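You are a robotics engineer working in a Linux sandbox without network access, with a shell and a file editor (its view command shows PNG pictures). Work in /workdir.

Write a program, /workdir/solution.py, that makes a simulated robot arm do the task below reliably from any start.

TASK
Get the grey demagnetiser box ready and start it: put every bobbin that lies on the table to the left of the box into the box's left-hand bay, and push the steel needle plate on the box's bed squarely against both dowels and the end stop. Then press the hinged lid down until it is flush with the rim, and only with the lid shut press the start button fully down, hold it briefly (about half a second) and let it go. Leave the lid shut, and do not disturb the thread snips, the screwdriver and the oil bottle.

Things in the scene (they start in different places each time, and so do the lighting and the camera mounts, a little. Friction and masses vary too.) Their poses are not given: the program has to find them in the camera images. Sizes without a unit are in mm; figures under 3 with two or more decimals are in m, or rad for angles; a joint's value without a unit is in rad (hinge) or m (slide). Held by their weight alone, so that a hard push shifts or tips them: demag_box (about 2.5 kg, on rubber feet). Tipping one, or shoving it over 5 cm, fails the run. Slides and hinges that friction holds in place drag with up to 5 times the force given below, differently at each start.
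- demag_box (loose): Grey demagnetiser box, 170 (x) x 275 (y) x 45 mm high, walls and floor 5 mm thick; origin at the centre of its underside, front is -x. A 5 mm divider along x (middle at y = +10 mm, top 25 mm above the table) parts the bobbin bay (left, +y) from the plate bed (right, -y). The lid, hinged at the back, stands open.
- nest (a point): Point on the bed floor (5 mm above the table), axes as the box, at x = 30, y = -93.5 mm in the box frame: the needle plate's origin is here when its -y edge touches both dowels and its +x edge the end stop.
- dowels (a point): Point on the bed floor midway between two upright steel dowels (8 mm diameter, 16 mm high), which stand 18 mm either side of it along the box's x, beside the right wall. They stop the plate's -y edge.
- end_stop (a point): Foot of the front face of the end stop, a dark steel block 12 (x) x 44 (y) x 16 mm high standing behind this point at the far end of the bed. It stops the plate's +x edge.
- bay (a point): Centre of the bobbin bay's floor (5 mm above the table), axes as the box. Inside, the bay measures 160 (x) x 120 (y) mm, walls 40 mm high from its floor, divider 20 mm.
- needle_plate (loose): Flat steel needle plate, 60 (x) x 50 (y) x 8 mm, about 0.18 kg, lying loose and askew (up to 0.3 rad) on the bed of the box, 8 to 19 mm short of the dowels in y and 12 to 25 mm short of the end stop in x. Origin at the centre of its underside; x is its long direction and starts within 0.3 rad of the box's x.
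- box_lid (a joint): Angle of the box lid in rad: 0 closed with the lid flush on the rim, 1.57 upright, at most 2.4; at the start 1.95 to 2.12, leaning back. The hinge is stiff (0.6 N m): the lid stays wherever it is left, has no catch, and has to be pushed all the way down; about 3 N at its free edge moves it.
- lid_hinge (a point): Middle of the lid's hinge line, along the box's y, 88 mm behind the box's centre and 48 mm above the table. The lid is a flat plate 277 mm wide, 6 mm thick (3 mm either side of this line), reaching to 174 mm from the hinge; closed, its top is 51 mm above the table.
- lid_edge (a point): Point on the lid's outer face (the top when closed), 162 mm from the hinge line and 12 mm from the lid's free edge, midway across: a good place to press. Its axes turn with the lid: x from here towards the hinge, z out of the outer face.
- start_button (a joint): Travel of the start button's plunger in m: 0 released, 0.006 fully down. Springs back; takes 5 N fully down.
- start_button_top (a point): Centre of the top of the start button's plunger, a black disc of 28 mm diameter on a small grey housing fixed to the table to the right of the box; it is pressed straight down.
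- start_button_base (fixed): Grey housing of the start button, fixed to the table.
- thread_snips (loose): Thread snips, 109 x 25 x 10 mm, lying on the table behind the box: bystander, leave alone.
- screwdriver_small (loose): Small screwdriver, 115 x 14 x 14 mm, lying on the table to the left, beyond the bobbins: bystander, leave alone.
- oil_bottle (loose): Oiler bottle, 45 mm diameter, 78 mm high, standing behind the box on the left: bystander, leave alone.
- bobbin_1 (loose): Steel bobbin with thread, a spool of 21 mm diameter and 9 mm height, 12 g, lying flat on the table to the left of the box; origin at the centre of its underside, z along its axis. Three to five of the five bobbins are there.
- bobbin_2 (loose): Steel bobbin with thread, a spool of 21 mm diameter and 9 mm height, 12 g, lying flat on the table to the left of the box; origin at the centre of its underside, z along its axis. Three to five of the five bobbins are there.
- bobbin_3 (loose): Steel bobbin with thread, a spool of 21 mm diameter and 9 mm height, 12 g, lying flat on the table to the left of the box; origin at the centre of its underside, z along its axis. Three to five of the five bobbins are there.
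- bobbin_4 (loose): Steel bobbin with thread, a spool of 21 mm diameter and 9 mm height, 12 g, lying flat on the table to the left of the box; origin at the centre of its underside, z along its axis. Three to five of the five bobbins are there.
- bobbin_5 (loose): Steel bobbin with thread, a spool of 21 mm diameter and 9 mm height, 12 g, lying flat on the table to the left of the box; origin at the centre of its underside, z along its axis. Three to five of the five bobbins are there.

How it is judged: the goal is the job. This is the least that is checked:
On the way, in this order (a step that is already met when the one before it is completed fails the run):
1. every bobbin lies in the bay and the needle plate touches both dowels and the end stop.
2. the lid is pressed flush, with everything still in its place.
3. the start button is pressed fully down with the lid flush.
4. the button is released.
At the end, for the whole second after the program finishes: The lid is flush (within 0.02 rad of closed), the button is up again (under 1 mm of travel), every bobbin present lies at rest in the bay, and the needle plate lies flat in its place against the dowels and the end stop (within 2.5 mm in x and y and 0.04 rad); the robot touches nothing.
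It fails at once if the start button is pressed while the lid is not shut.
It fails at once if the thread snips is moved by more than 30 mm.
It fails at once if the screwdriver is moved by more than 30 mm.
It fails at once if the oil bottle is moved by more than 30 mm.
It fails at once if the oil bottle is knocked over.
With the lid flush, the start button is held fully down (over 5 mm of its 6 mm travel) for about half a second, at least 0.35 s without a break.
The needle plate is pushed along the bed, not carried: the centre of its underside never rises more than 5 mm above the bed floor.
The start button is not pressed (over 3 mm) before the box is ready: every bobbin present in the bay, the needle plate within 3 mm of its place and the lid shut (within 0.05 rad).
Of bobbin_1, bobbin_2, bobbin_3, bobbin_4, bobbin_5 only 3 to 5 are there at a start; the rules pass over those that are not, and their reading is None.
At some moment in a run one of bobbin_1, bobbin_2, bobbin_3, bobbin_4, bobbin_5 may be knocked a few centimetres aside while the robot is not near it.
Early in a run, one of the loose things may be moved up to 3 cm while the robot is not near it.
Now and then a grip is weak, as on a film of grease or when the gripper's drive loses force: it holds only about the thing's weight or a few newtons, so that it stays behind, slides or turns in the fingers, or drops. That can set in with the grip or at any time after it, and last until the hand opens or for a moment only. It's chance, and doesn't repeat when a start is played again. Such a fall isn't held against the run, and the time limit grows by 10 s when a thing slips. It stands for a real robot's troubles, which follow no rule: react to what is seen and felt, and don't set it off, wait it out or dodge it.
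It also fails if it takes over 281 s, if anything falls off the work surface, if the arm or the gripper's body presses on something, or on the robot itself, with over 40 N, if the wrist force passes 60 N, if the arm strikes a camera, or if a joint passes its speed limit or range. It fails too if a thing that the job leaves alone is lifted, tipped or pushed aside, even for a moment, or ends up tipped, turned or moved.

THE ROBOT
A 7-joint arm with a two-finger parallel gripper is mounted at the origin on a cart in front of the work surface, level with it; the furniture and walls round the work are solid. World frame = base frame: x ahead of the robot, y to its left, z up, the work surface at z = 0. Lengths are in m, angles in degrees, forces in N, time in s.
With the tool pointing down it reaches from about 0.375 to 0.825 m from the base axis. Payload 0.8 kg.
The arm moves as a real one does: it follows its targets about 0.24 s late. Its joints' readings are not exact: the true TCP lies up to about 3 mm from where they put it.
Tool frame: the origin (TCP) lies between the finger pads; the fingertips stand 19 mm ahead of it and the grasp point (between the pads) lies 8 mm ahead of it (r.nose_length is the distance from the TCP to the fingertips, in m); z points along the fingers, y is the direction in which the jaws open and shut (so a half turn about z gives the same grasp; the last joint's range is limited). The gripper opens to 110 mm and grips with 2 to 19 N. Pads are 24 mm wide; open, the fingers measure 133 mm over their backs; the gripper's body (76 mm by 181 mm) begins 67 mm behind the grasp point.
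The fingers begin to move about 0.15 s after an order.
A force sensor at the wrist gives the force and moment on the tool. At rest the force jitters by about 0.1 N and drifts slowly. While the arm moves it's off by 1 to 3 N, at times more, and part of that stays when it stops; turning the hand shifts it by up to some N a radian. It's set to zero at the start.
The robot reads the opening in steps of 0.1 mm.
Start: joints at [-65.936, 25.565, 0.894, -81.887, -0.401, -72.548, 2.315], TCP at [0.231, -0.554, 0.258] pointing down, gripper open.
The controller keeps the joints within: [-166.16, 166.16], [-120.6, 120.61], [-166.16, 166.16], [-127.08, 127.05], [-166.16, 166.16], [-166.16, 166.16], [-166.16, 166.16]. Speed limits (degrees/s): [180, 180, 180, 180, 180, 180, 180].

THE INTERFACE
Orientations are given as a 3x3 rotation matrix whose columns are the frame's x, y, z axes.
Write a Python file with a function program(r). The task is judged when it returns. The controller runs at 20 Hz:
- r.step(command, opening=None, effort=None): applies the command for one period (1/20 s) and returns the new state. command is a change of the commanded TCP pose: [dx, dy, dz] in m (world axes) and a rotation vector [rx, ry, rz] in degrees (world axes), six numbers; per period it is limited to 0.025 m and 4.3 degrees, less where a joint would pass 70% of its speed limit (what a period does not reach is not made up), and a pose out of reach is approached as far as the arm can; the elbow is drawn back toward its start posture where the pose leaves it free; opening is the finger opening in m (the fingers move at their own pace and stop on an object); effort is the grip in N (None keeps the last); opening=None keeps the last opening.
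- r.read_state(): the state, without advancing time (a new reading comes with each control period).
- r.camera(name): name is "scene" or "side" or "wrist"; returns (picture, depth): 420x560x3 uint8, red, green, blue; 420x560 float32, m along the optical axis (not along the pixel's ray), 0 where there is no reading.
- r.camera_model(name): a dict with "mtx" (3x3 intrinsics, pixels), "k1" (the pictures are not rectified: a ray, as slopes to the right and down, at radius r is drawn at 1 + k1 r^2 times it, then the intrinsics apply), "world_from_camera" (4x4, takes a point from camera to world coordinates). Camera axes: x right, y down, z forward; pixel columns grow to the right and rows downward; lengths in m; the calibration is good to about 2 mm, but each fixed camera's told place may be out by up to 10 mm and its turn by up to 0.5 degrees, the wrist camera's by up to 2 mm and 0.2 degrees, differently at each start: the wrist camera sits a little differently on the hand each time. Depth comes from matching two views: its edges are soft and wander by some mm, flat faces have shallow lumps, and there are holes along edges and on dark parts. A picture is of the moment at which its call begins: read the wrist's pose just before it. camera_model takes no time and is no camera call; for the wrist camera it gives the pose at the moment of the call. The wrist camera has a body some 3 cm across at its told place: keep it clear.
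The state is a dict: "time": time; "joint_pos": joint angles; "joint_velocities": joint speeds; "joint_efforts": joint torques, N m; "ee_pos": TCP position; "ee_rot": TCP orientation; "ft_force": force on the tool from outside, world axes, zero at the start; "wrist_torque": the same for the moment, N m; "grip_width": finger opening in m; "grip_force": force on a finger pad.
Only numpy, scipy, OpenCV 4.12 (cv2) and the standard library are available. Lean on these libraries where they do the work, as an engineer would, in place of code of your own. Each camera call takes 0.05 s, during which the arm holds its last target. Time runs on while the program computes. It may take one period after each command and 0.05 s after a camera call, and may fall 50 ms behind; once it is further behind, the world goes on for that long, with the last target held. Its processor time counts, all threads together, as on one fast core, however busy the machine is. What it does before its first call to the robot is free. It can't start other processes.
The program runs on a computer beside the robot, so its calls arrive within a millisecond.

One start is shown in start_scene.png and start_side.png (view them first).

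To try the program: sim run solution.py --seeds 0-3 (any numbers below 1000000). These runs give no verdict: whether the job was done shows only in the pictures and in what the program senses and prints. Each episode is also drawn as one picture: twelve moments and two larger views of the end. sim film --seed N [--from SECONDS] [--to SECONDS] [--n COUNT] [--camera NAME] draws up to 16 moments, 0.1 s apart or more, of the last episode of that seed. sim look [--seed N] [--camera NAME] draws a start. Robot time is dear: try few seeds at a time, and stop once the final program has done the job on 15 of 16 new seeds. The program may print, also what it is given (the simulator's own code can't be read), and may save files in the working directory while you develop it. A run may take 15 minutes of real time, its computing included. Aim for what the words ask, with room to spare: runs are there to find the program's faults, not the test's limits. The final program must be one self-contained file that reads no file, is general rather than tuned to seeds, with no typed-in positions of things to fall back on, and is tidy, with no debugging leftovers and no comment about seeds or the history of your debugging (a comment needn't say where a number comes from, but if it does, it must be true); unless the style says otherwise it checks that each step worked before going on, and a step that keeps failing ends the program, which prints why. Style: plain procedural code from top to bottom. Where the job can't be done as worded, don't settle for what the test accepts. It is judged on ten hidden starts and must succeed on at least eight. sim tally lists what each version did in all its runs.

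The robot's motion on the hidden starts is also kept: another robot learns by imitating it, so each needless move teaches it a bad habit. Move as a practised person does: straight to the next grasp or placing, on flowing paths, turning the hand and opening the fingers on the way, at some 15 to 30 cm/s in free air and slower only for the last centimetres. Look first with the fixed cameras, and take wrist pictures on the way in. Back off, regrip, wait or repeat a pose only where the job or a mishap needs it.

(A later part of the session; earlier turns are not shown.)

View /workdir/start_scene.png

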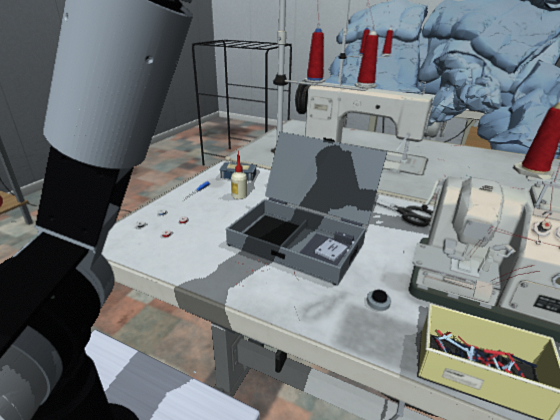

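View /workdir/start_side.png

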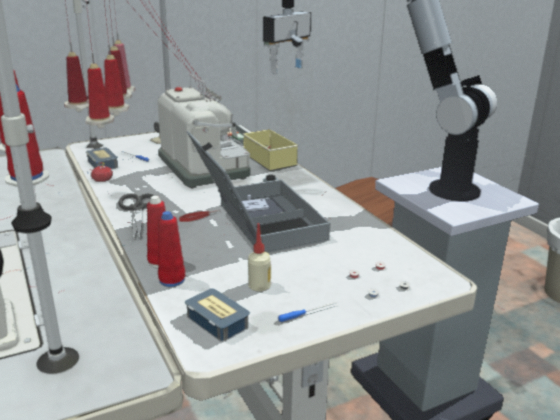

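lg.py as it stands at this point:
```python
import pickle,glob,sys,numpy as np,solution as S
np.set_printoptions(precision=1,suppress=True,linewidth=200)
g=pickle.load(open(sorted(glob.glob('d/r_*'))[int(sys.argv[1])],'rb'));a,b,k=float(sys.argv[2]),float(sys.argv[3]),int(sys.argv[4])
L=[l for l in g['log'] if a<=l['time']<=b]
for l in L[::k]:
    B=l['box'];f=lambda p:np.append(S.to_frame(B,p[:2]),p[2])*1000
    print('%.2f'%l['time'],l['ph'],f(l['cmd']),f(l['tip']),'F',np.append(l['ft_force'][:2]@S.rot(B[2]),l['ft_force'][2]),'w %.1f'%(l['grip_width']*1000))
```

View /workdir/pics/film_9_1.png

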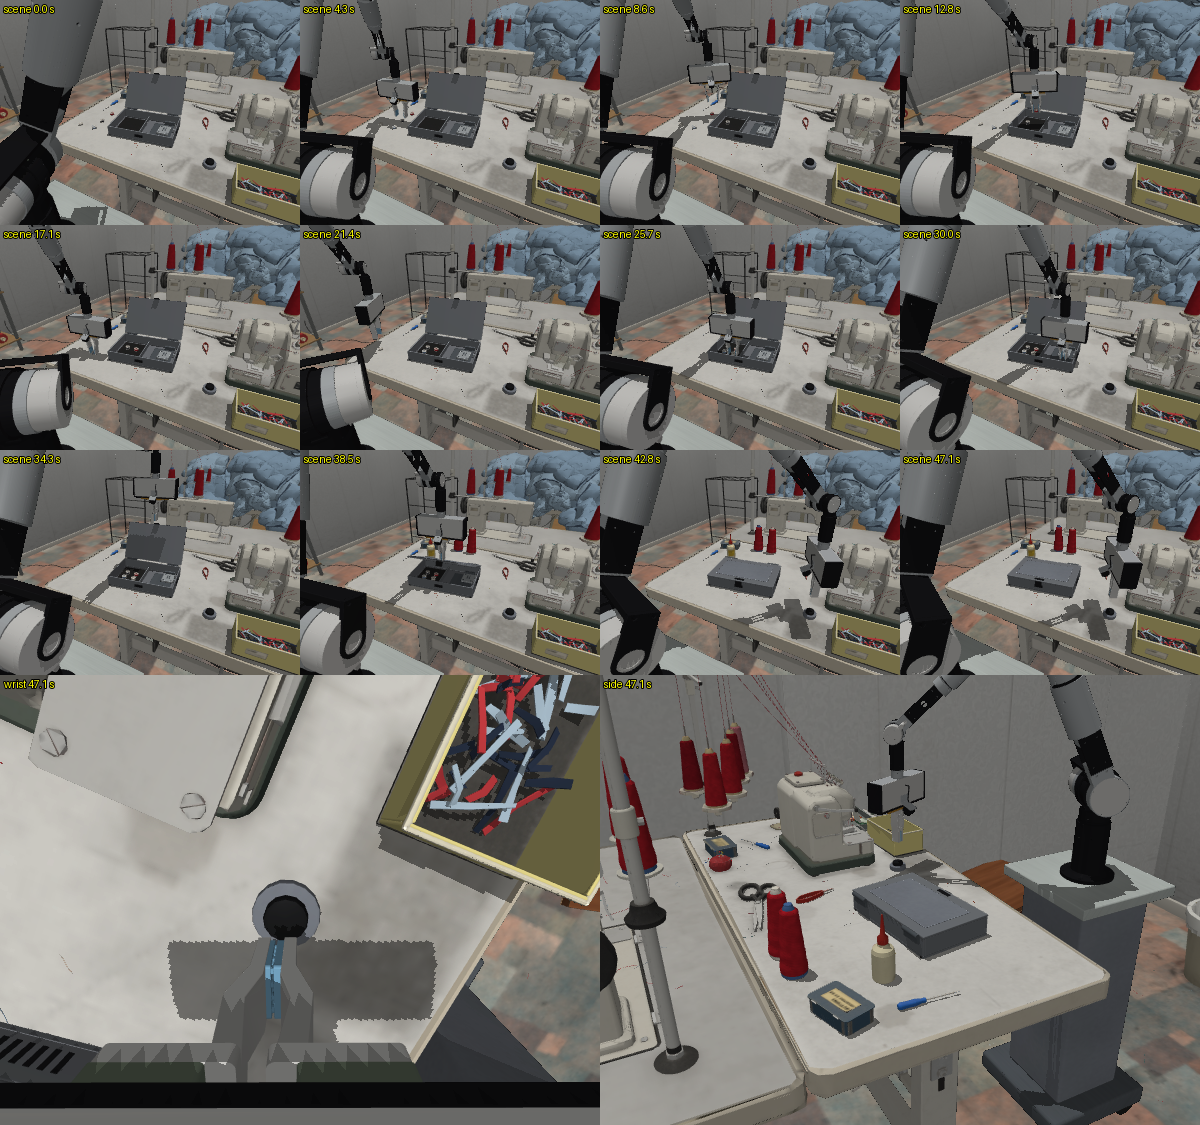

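```bash
cd /workdir; cat > rep.py <<'E'
import pickle,glob,time,sys,numpy as np,solution as S,cv2
np.set_printoptions(precision=4,suppress=True,linewidth=170)
class R:
    nose_length=.019
    def __init__(s,g): s.g=g; s.i=0
    def read_state(s): return s.g['shots'][s.i][3]
    def camera_model(s,n): return s.g['shots'][s.i][0]
    def camera(s,n): s.i+=1; return s.g['shots'][s.i-1][1:3]
S.move=lambda *a,**k:None
def load(k):
    g=pickle.load(open(sorted(glob.glob('d/r_*'))[k],'rb'));r=R(g);return g,r,S.survey(r)
E
cat > o3.py <<'E'
from rep import *
ims=[]
for k in (-2,-1):
    g,r,s=load(k)
    T=np.array([l['time'] for l in g['log']]);print('gaps',[(round(a,2),round(b,2)) for a,b in zip(T,np.diff(T)) if b>.06])
    print('yaw',[round(np.arctan2(l['ee_rot'][1,0],l['ee_rot'][0,0]),2).item() for l in g['log'][::20]])
    for _ in range(8):
        S.look(r,s);s.yaw=s.box[2];print(r.read_state()['time'],s.table_z,[(b.round(3).tolist(),round(S.grasp_plan(s,b)[1]-s.yaw,2).item()) for b in s.loose])
    h=cv2.applyColorMap(np.clip((s.heights+.005)/.05*255,0,255).astype(np.uint8),cv2.COLORMAP_TURBO);h[s.heights==-1]=0
    i=S.map_index(s.tall[:,:2]);i=i[(i>0).all(1)&(i<S.MAP_SHAPE).all(1)];h[i[:,0],i[:,1]]=(255,0,255);ims.append(h[::-1,::-1])
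cv2.imwrite('pics/a.png',cv2.resize(np.vstack(ims),None,fx=1.7,fy=1.7,interpolation=0))
E
python3 o3.py; python3 lg.py -1 0 11 3
```

View /workdir/pics/a.png

```text
gaps [(np.float64(2.6), np.float64(0.1)), (np.float64(3.6), np.float64(0.1)), (np.float64(6.2), np.float64(0.1)), (np.float64(9.45), np.float64(0.1)), (np.float64(12.95), np.float64(0.1)), (np.float64(15.45), np.float64(0.1)), (np.float64(18.1), np.float64(0.1)), (np.float64(21.0), np.float64(0.1)), (np.float64(24.1), np.float64(0.1)), (np.float64(26.35), np.float64(0.1)), (np.float64(26.85), np.float64(0.1)), (np.float64(33.3), np.float64(0.1)), (np.float64(40.95), np.float64(0.1)), (np.float64(42.25), np.float64(0.1))]
yaw [-1.17, -0.26, 0.13, 0.14, 0.14, 0.14, 0.14, 0.15, 0.35, 1.67, 1.94, 1.94, 1.07, 0.15, 0.14, 0.14, 0.14, 0.14, 0.14, 0.14, -0.38, -1.11, -1.11, -0.73, 0.14, 0.14, 0.15, 0.14, 0.14, 0.14, 0.14, 0.15, 0.14, 0.14, 0.15, 0.15, 0.15, 0.14, 0.14, 0.14, 0.14, -0.51, -1.13, -1.13, -1.13]
6.2 -5.4805805241833934e-05 [([0.42, 0.315], -0.79), ([0.566, 0.245], 1.83), ([0.426, 0.242], -1.31), ([0.489, 0.243], 0.0)]
9.45 0.0002785193269039428 [([0.42, 0.316], -1.05), ([0.426, 0.241], 0.0), ([0.565, 0.245], 1.83)]
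12.95 -0.00015617688867325787 [([0.421, 0.312], 0.0), ([0.427, 0.236], 0.0), ([0.567, 0.241], 1.83)]
15.45 0.0005213848328853915 [([0.421, 0.312], 0.0), ([0.426, 0.239], 0.0)]
18.1 -1.0077656189994965e-05 [([0.42, 0.317], 0.0), ([0.428, 0.24], 0.0)]
21.0 0.00010755140338866102 [([0.42, 0.318], -1.31)]
24.1 -0.00025679542427290867 [([0.424, 0.316], 0.0)]
26.35 0.00015964593052854 []
gaps [(np.float64(2.4), np.float64(0.1)), (np.float64(3.65), np.float64(0.1)), (np.float64(5.6), np.float64(0.1)), (np.float64(8.45), np.float64(0.1)), (np.float64(11.05), np.float64(0.1)), (np.float64(14.1), np.float64(0.1)), (np.float64(16.95), np.float64(0.1)), (np.float64(20.05), np.float64(0.1)), (np.float64(23.1), np.float64(0.1)), (np.float64(26.3), np.float64(0.1)), (np.float64(29.4), np.float64(0.1)), (np.float64(32.75), np.float64(0.1)), (np.float64(35.0), np.float64(0.1)), (np.float64(35.75), np.float64(0.1)), (np.float64(36.0), np.float64(0.1)), (np.float64(42.55), np.float64(0.1)), (np.float64(50.35), np.float64(0.1)), (np.float64(51.45), np.float64(0.1))]
yaw [-1.18, -0.34, -0.15, -0.73, -1.25, 0.1, 0.63, 0.63, 0.11, -0.13, -0.14, -0.13, -0.13, -0.13, -0.13, -0.13, 0.22, 0.39, 0.39, 0.07, -0.14, -0.13, -0.14, -0.14, -0.13, -0.15, -0.14, -0.13, -0.14, -0.13, -0.13, -0.12, -0.13, -0.13, -0.13, -0.13, -0.13, -0.13, -0.13, -0.13, -0.13, -0.13, -0.14, -0.13, -0.13, -0.13, -0.13, -0.13, -0.13, -0.13, -0.52, -1.14, -1.14, -1.14]
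5.6 0.0026145274823430637 [([0.488, 0.243], 0.79)]
8.45 0.002463700371153175 [([0.425, 0.314], 0.0), ([0.417, 0.243], 0.0), ([0.488, 0.244], 0.0), ([0.49, 0.329], 0.0), ([0.562, 0.244], 0.0)]
11.05 0.002847360212890695 [([0.425, 0.314], 0.0), ([0.56, 0.246], 0.0), ([0.417, 0.243], 0.0), ([0.49, 0.329], 0.0)]
14.1 0.0026815936201498164 [([0.425, 0.314], 0.0), ([0.489, 0.33], 0.0), ([0.561, 0.246], 0.0), ([0.416, 0.243], 0.52)]
16.95 0.002923494853570497 [([0.425, 0.314], 0.0), ([0.489, 0.33], 0.0), ([0.416, 0.243], 0.52), ([0.562, 0.249], 0.0)]
20.05 0.0024354242239859212 [([0.417, 0.245], 0.0), ([0.489, 0.329], -1.31), ([0.424, 0.315], 0.0)]
23.1 0.0028280352909557 [([0.424, 0.315], 0.0), ([0.489, 0.33], 0.0), ([0.417, 0.245], 0.0)]
26.3 0.0023867680335913533 [([0.424, 0.316], 0.0), ([0.49, 0.331], 0.0)]
0.20  [-206.8 -538.8  237.5] [-207.6 -542.   237.8] F [-0.2 -0.1 -0.2] w 109.9
0.35  [-199.7 -510.5  235.4] [-207.  -541.9  238.4] F [-0.  -0.2  0.4] w 106.8
0.50  [-189.7 -471.4  232.3] [-203.2 -525.1  237.8] F [-0.7 -0.5  0.2] w 87.6
0.65  [-179.8 -432.2  229.3] [-194.1 -492.8  235.8] F [-1.9  0.5  0.1] w 66.3
0.80  [-169.9 -393.1  226.3] [-183.9 -455.6  233.2] F [-3.1 -0.4 -0.4] w 45.2
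0.95  [-160.  -353.9  223.3] [-173.6 -416.8  230.4] F [-4.  -1.8 -0.6] w 40.2
1.10  [-150.1 -314.8  220.3] [-163.4 -377.7  227.4] F [-4.6 -1.7 -0.3] w 40.0
1.25  [-140.1 -275.6  217.3] [-153.3 -338.5  224.3] F [-5.5 -2.2 -0.1] w 40.0
1.40  [-130.2 -236.5  214.3] [-143.3 -299.6  221.3] F [-5.7 -1.8 -0.5] w 40.0
1.55  [-120.3 -197.3  211.3] [-133.3 -260.6  218.3] F [-5.9 -2.5  0.1] w 40.0
1.70  [-110.4 -158.2  208.3] [-123.1 -221.4  215.2] F [-5.8 -3.  -0.2] w 40.0
1.85  [-100.4 -119.   205.3] [-113.  -182.3  212.2] F [-5.3 -2.9 -0.4] w 40.0
2.00  [-90.5 -79.9 202.3] [-102.9 -142.7  209.1] F [-5.8 -3.3  0.2] w 40.0
2.15  [-80.6 -40.7 199.3] [ -92.9 -103.3  207.5] F [-6.4 -2.6 -0.3] w 40.0
2.30  [-70.7  -1.6 196.3] [-85.  -64.1 203.8] F [-5.9 -2.4  0.5] w 40.0
2.50 pick [-61.4  31.  187.1] [-74.8 -17.9 195. ] F [-6.1 -2.5 -0.2] w 40.0
2.65 pick [-56.5  61.7 162.2] [-66.4  13.1 190.3] F [-5.5 -2.8  0.5] w 40.0
2.80 pick [-52.2  91.6 135.2] [-59.8  44.6 174.4] F [-4.9 -2.4 -0.6] w 40.0
2.95 pick [-48.2 119.5 110. ] [-55.   76.1 150.9] F [-4.5 -1.7  0.5] w 40.0
3.10 pick [-45.6 138.   93.2] [-51.7 104.4 125.7] F [-3.6  0.1  0.2] w 40.0
3.25 pick [-44.3 146.6  85.5] [-48.9 126.6 105.7] F [-2.7 -0.5  0.1] w 40.0
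3.40 pick [-44.3 147.1  85. ] [-47.5 140.3  93.3] F [-1.9 -0.2  0.1] w 40.0
3.55 pick [-44.3 147.1  85. ] [-46.9 145.5  88.5] F [-0.  -0.3 -0.4] w 40.0
3.75 pick [-47.7 150.2  85.5] [-49.3 147.1  87.6] F [ 0.8 -0.  -0.3] w 40.0
3.90 pick [-53.3 178.9  85.4] [-49.5 149.7  87.4] F [ 1.6 -1.1 -0.5] w 40.0
4.05 pick [-61.  218.7  85.2] [-52.2 167.   87.3] F [ 1.6 -0.7  0.1] w 40.0
4.20 pick [-67.5 251.9  85.1] [-57.  196.8  87.2] F [ 1.8 -0.9  0.7] w 40.0
4.35 pick [-71.4 271.9  85. ] [-63.4 232.   86.7] F [ 0.4 -0.2 -0.5] w 40.0
4.50 pick [-72.6 278.5  85. ] [-68.8 257.6  86.5] F [-1.1  0.5 -0.4] w 40.0
4.65 pick [-72.6 278.5  85. ] [-72.8 272.8  86.4] F [-2.1  0.2 -0.2] w 40.0
4.80 pick [-72.6 278.5  85. ] [-73.5 278.6  86.8] F [-3.9 -1.  -0.4] w 40.0
4.95 pick [-72.6 278.5  85. ] [-71.8 281.2  87.4] F [-4.6 -1.5 -0. ] w 40.0
5.10 pick [-72.6 278.5  85. ] [-71.1 282.1  87.2] F [-6.4 -2.7 -0.6] w 40.0
5.25 pick [-72.6 278.5  85. ] [-71.3 282.   86.4] F [-6.4 -5.   0.2] w 40.0
5.40 pick [-72.6 278.5  85. ] [-71.4 282.   85.8] F [-7.4 -4.8 -0.7] w 40.0
5.55 pick [-72.6 278.5  85. ] [-71.4 282.   85.9] F [-7.  -6.2  0.7] w 40.0
5.75 pick [-69.4 277.8  75.4] [-68.2 281.   86.1] F [-6.9 -7.5  0.1] w 40.0
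5.90 pick [-69.  278.2  52.3] [-67.5 282.6  82.9] F [-6.9 -8.   1.2] w 40.0
6.05 lower [-69.  278.2  32.8] [-67.9 280.5  64.7] F [-7.  -7.9  0.2] w 40.0
6.20 lower [-68.9 278.3  13.3] [-68.4 278.7  43.9] F [-7.1 -7.9  0.3] w 40.0
6.35 lower [-68.9 278.4   2.8] [-68.7 278.3  24.5] F [-7.2 -7.9  0.3] w 40.0
6.50 lower [-68.9 278.4   2.5] [-68.7 277.8  10.5] F [-7.3 -7.9 -0.4] w 40.0
6.65 lower [-68.9 278.4   2.5] [-69.3 277.6   5.1] F [-6.9 -7.8 -0.2] w 40.0
6.80 pick [-68.9 278.4   2.5] [-70.3 277.    3.2] F [-7.1 -7.7  0.2] w 40.0
6.95 pick [-68.9 278.4   2.5] [-71.3 276.3   2.2] F [-7.2 -7.7  0.2] w 37.0
7.10 pick [-68.9 278.4   2.5] [-70.1 277.1   2.7] F [-7.  -7.5  0.1] w 20.1
7.25 pick [-68.9 278.4  12.2] [-69.3 277.6   3.1] F [-7.2 -7.8 -0.5] w 20.0
7.40 pick [-68.9 278.4  44.3] [-70.3 277.1   6.8] F [-7.2 -7.7 -0.6] w 20.0
7.55 pick [-68.9 278.4  66.4] [-69.2 277.6  29.4] F [-6.6 -7.5 -0.2] w 20.0
7.70 place [-61.6 261.9  76.6] [-68.1 277.7  53.5] F [-7.3 -7.2 -0.3] w 20.0
7.85 place [-46.  226.2  76.9] [-64.6 269.4  69.1] F [-7.2 -6.6  0.4] w 20.0
8.00 place [-29.7 189.1  76.4] [-52.9 242.7  74.9] F [-7.8 -6.8  0. ] w 20.0
8.15 place [-13.5 152.1  75.8] [-37.5 208.1  77. ] F [-7.9 -6.2 -0.3] w 20.0
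8.30 place [  0.5 120.3  75.4] [-20.9 172.2  79.3] F [-6.1 -4.9 -0.1] w 20.0
8.45 place [  9.  100.9  75.1] [ -6.3 138.5  78.7] F [-7.2 -4.3  0.3] w 20.0
8.65 place [11.  95.5 58.4] [  4.1 110.9  75.6] F [-5.8 -4.5 -0.4] w 20.0
8.80 lower [11.6 94.6 39.8] [  9.4 100.7  66.1] F [-5.7 -3.2 -0.1] w 20.0
8.95 lower [11.8 94.2 20.3] [14.5 97.2 51.3] F [-6.5 -3.4 -0. ] w 20.0
9.10 lower [12.  94.   9.1] [14.  93.9 32.3] F [-6.3 -3.  -0.2] w 20.0
9.25 lower [12.  94.   8.5] [12.7 91.8 17.5] F [-6.  -3.1 -0.3] w 20.0
9.40 lower [12.  94.   8.5] [12.4 92.9 11.8] F [-6.  -3.  -0.1] w 20.0
9.55 lower [12.  94.   8.5] [12.4 93.6 10.3] F [-5.9 -3.  -0.1] w 20.0
9.70 place [12.  94.   8.5] [12.2 93.9  9.7] F [-6.  -3.1  0. ] w 20.0
9.85 place [12.  94.  11.8] [12.2 93.8  9.5] F [-5.8 -3.   0.3] w 30.0
10.00 place [12.  94.  39.1] [10.9 93.4  9.8] F [-6.  -2.8 -0.8] w 31.0
10.15 place [12.  94.  63.6] [ 7.2 92.5 24.3] F [-6.4 -2.4 -1. ] w 31.0
10.30 pick [ 10.8 112.   76.2] [ 9.3 93.2 48.8] F [-5.8 -3.8  0.5] w 31.0
10.45 pick [  8.1 150.8  78.8] [ 10.7 103.4  67. ] F [-6.1 -3.2 -0. ] w 39.3
10.60 pick [  5.3 191.2  80.6] [  9.9 131.   75.9] F [-5.3 -3.6  0.2] w 40.0
10.75 pick [  2.5 231.5  82.4] [  8.1 168.5  82.3] F [-6.  -3.9  0.8] w 40.0
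10.90 pick [  0.2 265.   83.8] [  5.5 207.8  84.8] F [-5.3 -3.3 -0.1] w 40.0
```

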